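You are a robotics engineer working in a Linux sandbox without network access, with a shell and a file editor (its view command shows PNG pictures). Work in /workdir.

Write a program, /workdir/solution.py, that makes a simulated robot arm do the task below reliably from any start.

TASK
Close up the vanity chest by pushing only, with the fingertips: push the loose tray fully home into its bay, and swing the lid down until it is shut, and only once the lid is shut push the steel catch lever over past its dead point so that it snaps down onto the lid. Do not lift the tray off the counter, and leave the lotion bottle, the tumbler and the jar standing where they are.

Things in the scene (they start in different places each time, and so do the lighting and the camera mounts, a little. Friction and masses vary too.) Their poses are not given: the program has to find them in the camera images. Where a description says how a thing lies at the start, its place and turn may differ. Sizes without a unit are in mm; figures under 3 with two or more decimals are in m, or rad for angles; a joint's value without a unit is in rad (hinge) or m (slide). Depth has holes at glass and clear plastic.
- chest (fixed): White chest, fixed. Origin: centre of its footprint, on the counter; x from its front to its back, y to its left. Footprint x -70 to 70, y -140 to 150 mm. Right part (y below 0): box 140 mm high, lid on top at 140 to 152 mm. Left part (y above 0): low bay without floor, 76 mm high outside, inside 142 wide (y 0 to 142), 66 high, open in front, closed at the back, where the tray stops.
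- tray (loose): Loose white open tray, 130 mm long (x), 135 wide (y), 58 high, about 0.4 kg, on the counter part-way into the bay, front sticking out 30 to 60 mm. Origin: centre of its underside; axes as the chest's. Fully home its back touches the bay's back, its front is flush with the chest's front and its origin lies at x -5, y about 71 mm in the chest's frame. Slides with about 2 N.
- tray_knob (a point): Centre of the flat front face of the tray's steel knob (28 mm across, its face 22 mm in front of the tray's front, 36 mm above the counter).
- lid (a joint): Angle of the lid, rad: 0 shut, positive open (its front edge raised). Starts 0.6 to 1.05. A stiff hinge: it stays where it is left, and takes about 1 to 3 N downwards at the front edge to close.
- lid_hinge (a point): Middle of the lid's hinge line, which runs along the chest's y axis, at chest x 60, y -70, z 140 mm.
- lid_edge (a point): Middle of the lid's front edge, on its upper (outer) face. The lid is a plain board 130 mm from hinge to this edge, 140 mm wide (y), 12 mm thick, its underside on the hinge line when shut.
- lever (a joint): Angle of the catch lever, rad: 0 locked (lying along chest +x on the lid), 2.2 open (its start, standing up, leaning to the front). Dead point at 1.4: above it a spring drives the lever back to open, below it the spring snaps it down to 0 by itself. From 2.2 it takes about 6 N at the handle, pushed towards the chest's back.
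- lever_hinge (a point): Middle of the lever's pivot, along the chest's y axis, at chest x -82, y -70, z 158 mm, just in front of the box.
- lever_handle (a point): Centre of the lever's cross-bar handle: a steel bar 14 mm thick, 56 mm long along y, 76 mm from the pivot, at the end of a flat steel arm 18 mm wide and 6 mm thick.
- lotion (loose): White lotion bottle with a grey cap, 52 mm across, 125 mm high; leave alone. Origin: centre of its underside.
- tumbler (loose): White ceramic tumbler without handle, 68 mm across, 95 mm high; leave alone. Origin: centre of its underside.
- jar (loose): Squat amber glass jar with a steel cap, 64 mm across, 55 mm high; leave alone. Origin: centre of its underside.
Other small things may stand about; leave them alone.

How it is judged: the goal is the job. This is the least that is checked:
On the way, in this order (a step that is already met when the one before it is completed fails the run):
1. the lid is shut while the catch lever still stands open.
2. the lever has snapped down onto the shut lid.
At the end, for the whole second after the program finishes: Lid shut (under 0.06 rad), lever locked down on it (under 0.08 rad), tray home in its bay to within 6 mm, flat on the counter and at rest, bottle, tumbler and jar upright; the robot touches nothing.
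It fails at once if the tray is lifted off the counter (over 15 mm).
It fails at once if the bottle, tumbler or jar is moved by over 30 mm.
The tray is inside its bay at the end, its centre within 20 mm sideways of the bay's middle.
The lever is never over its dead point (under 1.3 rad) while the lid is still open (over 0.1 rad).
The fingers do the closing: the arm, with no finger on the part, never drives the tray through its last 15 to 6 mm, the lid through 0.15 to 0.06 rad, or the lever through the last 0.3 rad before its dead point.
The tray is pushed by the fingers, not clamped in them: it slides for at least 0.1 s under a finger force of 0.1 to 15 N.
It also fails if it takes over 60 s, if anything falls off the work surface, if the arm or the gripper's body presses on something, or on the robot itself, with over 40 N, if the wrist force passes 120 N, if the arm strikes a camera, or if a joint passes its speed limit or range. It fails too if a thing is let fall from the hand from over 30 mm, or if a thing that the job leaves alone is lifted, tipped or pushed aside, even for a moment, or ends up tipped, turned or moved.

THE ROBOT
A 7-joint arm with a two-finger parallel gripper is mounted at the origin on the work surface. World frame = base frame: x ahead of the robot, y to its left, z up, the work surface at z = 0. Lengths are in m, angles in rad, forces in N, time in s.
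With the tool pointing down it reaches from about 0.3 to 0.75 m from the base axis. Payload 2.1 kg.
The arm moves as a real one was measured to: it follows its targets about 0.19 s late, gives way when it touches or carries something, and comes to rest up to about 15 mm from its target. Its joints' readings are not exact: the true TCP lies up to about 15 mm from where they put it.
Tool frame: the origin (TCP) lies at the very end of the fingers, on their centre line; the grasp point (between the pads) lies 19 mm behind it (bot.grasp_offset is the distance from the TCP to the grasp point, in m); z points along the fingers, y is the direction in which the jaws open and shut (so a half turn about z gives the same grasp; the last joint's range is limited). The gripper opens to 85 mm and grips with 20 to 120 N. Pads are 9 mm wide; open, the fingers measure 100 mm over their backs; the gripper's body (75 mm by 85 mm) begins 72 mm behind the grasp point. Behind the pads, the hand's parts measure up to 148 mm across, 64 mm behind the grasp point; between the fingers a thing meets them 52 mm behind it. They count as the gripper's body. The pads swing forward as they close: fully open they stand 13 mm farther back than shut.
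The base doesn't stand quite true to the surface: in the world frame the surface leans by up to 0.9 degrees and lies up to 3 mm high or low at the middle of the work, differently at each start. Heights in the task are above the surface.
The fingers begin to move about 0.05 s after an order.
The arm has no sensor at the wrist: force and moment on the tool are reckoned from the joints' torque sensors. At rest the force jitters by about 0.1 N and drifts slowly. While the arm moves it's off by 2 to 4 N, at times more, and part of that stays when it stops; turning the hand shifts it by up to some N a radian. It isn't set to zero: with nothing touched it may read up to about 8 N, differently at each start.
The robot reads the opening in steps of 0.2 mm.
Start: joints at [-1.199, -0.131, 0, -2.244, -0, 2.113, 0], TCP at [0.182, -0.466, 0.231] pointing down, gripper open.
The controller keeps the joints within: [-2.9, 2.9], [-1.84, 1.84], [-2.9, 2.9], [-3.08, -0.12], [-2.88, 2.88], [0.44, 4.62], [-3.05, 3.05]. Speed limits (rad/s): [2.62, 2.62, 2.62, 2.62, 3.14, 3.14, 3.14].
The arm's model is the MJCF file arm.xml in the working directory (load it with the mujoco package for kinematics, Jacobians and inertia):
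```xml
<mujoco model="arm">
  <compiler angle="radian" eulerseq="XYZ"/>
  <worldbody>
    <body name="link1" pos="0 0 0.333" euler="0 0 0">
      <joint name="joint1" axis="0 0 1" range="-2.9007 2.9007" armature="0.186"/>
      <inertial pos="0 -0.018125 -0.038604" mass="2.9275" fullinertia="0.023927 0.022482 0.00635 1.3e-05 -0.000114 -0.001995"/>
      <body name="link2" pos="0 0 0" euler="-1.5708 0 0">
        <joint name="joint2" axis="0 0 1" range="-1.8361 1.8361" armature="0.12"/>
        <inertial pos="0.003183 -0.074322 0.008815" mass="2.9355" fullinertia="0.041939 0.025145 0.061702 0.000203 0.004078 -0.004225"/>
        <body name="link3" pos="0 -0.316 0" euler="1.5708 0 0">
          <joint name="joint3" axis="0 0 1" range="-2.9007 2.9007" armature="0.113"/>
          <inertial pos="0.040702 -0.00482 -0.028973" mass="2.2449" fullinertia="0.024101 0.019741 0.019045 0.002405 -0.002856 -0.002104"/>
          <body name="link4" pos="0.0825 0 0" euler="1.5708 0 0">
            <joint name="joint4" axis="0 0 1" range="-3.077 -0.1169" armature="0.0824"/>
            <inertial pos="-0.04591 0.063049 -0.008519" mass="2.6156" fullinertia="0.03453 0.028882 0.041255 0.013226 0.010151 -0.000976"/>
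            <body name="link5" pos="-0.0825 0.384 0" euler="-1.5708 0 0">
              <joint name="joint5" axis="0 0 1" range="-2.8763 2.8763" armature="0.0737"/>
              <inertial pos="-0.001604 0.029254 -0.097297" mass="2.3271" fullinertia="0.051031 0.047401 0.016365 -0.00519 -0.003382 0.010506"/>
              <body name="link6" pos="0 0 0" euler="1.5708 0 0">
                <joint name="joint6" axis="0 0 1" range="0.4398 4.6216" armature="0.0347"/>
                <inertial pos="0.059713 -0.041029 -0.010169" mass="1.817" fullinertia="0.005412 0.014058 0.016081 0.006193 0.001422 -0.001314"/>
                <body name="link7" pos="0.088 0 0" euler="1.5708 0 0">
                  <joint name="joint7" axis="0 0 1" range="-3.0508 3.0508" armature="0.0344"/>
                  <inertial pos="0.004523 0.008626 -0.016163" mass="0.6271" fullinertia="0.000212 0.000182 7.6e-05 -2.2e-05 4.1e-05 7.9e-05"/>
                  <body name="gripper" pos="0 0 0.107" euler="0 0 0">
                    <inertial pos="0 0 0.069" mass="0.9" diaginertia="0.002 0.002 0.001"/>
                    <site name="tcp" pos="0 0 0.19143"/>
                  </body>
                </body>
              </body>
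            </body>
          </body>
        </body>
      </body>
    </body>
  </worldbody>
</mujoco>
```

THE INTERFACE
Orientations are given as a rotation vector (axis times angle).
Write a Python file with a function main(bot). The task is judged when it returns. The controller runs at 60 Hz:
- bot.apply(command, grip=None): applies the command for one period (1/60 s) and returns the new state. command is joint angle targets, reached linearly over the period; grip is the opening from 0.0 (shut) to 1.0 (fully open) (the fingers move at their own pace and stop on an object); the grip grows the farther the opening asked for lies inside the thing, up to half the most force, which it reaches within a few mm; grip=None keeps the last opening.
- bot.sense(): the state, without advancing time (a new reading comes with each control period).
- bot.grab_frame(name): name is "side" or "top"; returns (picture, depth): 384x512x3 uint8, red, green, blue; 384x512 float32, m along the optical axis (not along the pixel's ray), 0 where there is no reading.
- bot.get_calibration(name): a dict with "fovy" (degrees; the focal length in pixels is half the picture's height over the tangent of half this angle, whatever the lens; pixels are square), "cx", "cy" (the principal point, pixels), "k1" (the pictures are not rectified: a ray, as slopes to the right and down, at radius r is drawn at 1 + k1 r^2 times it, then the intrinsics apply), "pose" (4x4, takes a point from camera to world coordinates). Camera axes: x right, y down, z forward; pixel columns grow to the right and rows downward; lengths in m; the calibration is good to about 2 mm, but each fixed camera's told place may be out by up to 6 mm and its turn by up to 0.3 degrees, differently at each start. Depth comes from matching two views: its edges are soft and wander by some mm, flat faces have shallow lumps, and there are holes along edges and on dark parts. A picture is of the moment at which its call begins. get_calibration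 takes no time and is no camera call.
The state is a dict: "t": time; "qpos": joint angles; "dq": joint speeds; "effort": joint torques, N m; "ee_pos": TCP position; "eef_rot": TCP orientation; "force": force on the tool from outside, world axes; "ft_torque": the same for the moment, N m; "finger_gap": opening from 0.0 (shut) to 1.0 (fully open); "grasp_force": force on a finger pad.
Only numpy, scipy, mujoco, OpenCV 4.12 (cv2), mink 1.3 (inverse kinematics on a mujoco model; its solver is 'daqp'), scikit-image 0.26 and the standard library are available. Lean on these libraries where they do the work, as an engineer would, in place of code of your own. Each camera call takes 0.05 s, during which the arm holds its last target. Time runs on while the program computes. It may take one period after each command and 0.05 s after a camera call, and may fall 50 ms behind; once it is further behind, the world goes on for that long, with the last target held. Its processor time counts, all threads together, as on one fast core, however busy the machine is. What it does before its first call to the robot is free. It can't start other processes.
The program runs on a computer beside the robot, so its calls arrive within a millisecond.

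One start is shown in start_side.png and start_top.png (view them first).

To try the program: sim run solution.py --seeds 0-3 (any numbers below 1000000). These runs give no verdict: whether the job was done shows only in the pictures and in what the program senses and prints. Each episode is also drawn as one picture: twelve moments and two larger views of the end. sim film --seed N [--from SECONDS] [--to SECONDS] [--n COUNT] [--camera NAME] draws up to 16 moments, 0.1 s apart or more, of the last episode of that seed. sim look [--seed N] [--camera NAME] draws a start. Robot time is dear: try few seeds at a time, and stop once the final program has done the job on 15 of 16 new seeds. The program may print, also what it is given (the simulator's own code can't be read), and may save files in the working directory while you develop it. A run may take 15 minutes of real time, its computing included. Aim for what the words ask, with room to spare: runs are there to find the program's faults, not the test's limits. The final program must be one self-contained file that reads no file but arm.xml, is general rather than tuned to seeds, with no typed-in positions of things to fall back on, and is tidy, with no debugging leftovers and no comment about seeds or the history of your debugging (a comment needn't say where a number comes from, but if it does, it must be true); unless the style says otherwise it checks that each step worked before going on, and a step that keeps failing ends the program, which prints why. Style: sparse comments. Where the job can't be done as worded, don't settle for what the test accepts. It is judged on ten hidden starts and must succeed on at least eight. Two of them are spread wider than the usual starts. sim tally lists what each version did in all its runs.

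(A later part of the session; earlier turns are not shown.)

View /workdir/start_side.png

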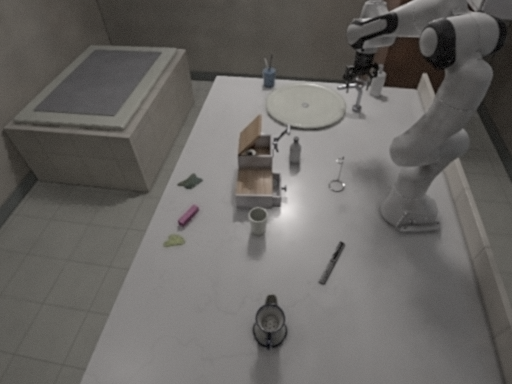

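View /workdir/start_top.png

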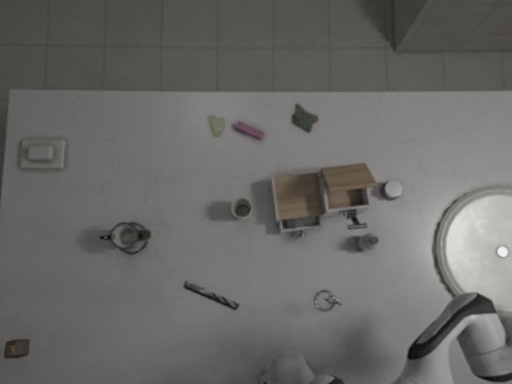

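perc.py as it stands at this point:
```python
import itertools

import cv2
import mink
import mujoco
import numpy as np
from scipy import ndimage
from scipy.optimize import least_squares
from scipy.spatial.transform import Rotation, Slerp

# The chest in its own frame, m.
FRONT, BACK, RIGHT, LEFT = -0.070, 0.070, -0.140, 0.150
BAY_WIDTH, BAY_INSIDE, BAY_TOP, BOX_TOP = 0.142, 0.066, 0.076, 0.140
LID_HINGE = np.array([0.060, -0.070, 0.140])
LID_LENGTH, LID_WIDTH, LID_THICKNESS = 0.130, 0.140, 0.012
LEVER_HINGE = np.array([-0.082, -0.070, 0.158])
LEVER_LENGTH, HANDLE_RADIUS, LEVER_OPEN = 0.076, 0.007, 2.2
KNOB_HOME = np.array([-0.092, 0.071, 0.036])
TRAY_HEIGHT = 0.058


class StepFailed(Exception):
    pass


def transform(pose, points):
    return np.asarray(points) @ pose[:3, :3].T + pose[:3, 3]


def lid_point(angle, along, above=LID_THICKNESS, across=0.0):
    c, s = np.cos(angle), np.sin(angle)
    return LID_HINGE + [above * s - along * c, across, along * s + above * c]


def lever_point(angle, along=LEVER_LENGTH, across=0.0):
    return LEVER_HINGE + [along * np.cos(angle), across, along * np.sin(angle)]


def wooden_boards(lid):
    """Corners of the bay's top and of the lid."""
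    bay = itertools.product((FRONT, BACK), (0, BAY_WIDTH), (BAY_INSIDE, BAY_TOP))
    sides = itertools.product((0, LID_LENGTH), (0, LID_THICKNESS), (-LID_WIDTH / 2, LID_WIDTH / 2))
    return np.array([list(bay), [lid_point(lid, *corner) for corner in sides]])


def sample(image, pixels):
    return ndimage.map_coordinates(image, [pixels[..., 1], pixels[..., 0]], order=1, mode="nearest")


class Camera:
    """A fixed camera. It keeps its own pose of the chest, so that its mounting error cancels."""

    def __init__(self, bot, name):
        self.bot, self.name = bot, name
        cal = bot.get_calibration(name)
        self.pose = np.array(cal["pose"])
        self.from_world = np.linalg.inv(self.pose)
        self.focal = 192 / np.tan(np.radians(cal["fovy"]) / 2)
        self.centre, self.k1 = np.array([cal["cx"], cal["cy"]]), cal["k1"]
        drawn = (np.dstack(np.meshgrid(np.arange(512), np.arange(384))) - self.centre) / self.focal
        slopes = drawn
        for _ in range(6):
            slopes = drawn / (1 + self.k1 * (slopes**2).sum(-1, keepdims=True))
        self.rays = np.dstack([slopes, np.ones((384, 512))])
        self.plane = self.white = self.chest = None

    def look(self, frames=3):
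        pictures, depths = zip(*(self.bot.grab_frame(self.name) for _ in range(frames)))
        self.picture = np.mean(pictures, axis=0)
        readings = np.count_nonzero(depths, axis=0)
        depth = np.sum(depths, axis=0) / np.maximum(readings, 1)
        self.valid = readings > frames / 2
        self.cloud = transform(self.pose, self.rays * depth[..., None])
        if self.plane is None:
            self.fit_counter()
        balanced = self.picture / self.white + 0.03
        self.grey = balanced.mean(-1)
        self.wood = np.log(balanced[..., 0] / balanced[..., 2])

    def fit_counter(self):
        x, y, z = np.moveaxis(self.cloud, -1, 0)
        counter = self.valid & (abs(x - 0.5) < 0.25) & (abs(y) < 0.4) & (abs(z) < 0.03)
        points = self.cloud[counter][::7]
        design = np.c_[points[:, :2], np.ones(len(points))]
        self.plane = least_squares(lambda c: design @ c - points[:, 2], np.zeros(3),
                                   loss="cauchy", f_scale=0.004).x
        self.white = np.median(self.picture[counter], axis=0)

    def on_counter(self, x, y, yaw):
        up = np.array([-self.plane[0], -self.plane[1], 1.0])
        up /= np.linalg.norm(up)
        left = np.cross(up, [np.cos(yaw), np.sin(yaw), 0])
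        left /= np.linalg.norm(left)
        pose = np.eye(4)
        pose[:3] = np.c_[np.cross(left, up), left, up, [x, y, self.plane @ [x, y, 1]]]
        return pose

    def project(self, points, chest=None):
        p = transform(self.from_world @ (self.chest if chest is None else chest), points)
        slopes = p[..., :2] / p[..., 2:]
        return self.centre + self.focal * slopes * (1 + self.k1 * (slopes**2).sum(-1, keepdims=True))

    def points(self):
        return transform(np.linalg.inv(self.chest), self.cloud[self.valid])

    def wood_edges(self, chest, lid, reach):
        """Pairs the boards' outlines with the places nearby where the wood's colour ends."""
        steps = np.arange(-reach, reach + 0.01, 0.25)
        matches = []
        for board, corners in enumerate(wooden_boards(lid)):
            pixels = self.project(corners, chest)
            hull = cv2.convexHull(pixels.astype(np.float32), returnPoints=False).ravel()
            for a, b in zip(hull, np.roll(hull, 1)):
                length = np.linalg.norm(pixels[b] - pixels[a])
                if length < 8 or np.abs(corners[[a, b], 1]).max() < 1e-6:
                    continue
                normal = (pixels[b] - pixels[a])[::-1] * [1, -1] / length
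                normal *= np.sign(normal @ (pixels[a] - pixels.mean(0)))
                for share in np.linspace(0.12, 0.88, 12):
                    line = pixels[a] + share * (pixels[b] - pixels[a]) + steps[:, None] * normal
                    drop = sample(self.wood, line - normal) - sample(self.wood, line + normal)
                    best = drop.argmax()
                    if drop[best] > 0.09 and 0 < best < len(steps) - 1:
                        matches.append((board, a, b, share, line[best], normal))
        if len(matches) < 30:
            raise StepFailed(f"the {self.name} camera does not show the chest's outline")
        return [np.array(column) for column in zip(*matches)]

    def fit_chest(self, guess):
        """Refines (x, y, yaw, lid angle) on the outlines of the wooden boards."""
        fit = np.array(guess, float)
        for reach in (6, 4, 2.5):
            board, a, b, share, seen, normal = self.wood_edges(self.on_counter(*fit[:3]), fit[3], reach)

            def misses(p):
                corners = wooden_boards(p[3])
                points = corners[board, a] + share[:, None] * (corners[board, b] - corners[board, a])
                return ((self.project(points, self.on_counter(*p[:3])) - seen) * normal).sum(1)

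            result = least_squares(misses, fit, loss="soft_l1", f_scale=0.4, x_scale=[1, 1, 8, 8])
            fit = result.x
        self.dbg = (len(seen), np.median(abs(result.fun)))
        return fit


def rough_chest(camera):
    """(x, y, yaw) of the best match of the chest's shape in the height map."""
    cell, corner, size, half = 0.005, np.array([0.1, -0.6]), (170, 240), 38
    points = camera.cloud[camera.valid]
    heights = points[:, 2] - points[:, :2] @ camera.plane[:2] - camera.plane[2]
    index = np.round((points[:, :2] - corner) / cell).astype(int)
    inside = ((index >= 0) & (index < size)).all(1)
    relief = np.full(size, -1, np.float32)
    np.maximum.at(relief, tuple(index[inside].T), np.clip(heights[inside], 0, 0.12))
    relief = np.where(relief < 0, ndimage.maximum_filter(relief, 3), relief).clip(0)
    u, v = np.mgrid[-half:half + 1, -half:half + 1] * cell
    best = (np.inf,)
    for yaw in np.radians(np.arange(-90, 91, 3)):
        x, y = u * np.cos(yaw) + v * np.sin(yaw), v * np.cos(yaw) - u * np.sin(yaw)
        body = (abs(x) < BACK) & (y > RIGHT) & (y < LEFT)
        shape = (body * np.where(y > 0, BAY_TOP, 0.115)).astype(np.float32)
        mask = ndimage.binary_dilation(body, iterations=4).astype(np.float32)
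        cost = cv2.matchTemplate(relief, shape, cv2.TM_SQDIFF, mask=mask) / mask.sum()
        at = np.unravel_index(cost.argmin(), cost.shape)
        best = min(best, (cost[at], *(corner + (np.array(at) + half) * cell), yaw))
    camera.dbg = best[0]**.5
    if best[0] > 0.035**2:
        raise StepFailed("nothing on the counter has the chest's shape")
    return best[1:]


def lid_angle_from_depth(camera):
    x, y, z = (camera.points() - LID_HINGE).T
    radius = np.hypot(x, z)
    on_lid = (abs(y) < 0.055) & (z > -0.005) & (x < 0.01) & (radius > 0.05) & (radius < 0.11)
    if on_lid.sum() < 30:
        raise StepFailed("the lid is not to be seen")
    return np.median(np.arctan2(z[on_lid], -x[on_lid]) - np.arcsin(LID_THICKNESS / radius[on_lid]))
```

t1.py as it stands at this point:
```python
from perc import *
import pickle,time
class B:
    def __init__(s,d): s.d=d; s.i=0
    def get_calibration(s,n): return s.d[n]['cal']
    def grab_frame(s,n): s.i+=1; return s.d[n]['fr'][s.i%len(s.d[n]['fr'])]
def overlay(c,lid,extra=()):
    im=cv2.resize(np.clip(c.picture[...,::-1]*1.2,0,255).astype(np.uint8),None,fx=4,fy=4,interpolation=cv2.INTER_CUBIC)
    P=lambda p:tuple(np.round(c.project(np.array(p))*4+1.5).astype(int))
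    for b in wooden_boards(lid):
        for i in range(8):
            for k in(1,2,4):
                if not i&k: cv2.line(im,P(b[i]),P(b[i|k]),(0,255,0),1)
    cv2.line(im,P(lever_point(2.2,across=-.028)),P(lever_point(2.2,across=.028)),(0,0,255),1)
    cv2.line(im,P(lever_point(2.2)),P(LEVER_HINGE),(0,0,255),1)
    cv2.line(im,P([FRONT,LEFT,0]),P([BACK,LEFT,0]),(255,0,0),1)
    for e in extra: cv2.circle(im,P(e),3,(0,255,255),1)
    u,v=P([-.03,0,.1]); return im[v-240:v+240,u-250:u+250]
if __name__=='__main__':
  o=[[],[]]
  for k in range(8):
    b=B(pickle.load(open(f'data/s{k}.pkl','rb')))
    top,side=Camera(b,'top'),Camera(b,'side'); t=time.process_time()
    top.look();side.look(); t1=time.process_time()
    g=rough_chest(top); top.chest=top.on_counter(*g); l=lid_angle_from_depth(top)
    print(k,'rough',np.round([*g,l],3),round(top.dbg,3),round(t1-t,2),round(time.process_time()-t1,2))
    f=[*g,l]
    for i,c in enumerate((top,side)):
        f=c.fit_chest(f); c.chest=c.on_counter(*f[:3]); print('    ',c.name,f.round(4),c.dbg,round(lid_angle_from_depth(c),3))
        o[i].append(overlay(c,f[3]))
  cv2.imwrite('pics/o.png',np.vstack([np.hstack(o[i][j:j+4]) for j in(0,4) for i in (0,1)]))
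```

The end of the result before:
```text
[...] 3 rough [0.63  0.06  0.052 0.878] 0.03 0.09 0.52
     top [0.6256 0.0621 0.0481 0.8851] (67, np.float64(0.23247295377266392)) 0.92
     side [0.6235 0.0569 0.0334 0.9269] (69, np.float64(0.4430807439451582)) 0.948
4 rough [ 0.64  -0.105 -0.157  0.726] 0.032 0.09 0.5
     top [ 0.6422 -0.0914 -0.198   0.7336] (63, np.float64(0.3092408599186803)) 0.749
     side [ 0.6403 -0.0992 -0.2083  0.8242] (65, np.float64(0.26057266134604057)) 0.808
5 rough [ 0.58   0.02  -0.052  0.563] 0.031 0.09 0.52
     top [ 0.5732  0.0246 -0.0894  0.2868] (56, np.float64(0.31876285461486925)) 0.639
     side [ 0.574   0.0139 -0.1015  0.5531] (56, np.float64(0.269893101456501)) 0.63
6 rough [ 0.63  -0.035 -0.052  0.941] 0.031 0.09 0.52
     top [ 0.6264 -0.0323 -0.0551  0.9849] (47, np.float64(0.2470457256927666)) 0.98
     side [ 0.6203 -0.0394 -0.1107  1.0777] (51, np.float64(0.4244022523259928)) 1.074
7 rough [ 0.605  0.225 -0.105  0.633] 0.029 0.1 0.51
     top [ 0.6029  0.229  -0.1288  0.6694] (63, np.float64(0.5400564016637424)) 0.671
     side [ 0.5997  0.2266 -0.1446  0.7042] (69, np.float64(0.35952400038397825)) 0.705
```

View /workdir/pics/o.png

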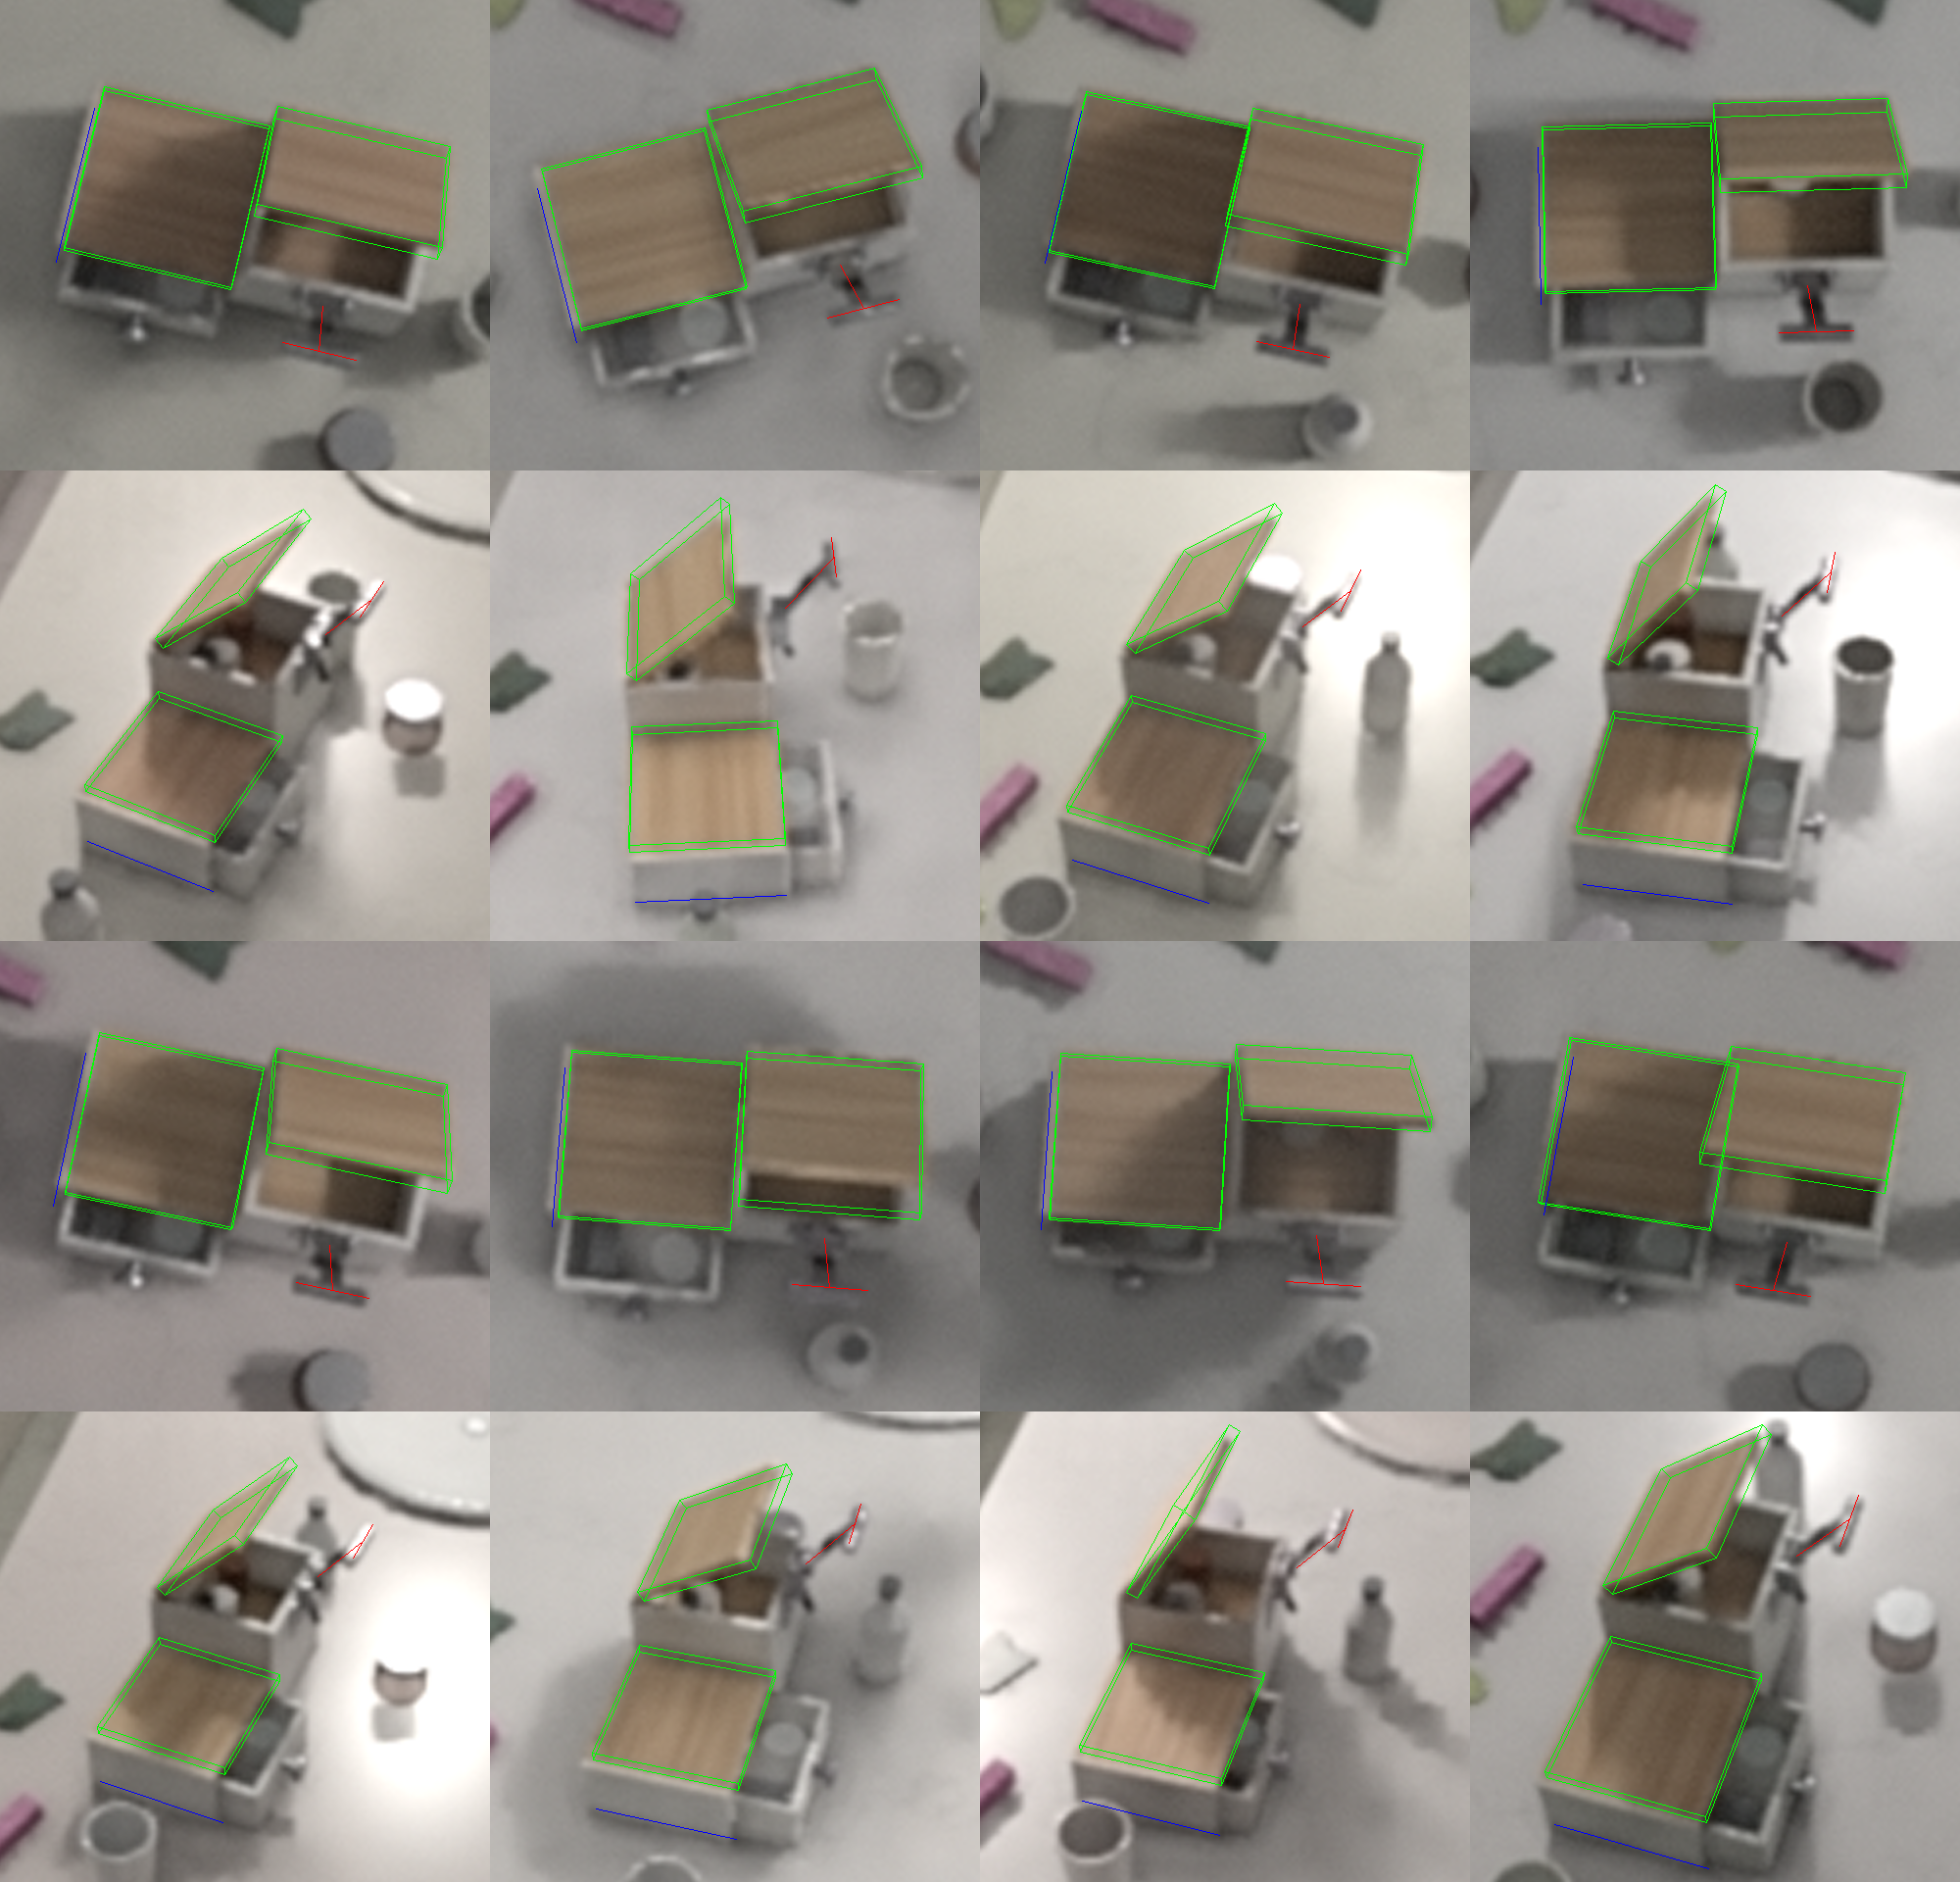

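```bash
cd /workdir; python - <<'E'
s=open('perc.py').read()
s=s.replace('''    """Corners of the bay's top and of the lid."""
    bay = itertools.product((FRONT, BACK), (0, BAY_WIDTH), (BAY_INSIDE, BAY_TOP))
''','''    """Corners of the bay's top, less what its walls hide, and of the lid."""
    bay = [*itertools.product((FRONT, BACK), (0, BAY_WIDTH), [BAY_TOP]),
           *itertools.product((FRONT, 0), (0, BAY_WIDTH - 0.02), [BAY_INSIDE])]
''').replace("list(bay)","bay")
s=s.replace('''        balanced = self.picture / self.white + 0.03
        self.grey = balanced.mean(-1)
        self.wood = np.log(balanced[..., 0] / balanced[..., 2])''','''        balanced = self.picture / self.white
        self.grey = balanced.mean(-1)
        self.wood = balanced[..., 0] - balanced[..., 2]''')
s=s.replace("drop[best] > 0.09","drop[best] > 0.035")
s=s.replace('''                if length < 8 or np.abs(corners[[a, b], 1]).max() < 1e-6:
''','''                against_wood = np.abs(corners[[a, b], 1]).max() < 1e-6 or (board == 1 and min(a, b) >= 4)
                if length < 8 or against_wood:
''')
s=s.replace('''                return ((self.project(points, self.on_counter(*p[:3])) - seen) * normal).sum(1)''','''                across = ((self.project(points, self.on_counter(*p[:3])) - seen) * normal).sum(1)
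                return np.r_[across, np.full(4, 10 * (p[3] - guess[3]))]''')
open('perc.py','w').write(s)
s=open('t1.py').read()
s=s.replace("""        for i in range(8):
            for k in(1,2,4):
                if not i&k: cv2.line(im,P(b[i]),P(b[i|k]),(0,255,0),1)""","""        cv2.polylines(im,[cv2.convexHull(np.array([P(x) for x in b],np.int32))],True,(0,255,0),1)""")
open('t1.py','w').write(s)
E
python t1.py
```

View /workdir/pics/o.png

```text
0 rough [ 0.645 -0.035 -0.262  0.723] 0.03 0.16 0.58
     top [ 0.6432 -0.0294 -0.2494  0.7224] (60, np.float64(0.2329938011974697)) 0.741
     side [ 0.6355 -0.0345 -0.2478  0.7366] (60, np.float64(0.18361645060247875)) 0.746
1 rough [0.61  0.05  0.209 0.64 ] 0.033 0.11 0.52
     top [0.6029 0.0574 0.2235 0.6562] (60, np.float64(0.23722381740924608)) 0.68
     side [0.6053 0.0517 0.2038 0.6607] (60, np.float64(0.23686147706029775)) 0.66
2 rough [ 0.625  0.045 -0.209  0.634] 0.032 0.1 0.57
     top [ 0.6233  0.0499 -0.2141  0.6308] (60, np.float64(0.24333010970678287)) 0.656
     side [ 0.6227  0.0437 -0.2123  0.6698] (60, np.float64(0.24181265355839898)) 0.7
3 rough [0.63  0.06  0.052 0.878] 0.03 0.1 0.61
     top [0.6279 0.0615 0.0356 0.8897] (60, np.float64(0.21279543281486524)) 0.907
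     side [0.626  0.066  0.035  0.9061] (60, np.float64(0.22156905748022176)) 0.917
4 rough [ 0.64  -0.105 -0.157  0.726] 0.032 0.09 0.57
     top [ 0.6436 -0.0916 -0.2051  0.7302] (60, np.float64(0.236567850445765)) 0.742
     side [ 0.6449 -0.091  -0.204   0.7807] (60, np.float64(0.21258359160230908)) 0.787
5 rough [ 0.58   0.02  -0.052  0.563] 0.031 0.1 0.35
     top [ 0.5735  0.0255 -0.111   0.5607] (60, np.float64(0.24651327079407728)) 0.647
     side [ 0.577   0.0216 -0.1105  0.6188] (60, np.float64(0.23689212805567983)) 0.617
6 rough [ 0.63  -0.035 -0.052  0.941] 0.031 0.06 0.43
     top [ 0.6279 -0.0319 -0.065   0.9915] (60, np.float64(0.25406109766330304)) 0.971
     side [ 0.6283 -0.0307 -0.0654  0.9932] (60, np.float64(0.2091805827821476)) 0.975
7 rough [ 0.605  0.225 -0.105  0.633] 0.029 0.08 0.5
     top [ 0.6049  0.2283 -0.1383  0.6308] (60, np.float64(0.2694847951739496)) 0.657
     side [ 0.6026  0.2317 -0.1408  0.6778] (60, np.float64(0.24360057192844986)) 0.685
```

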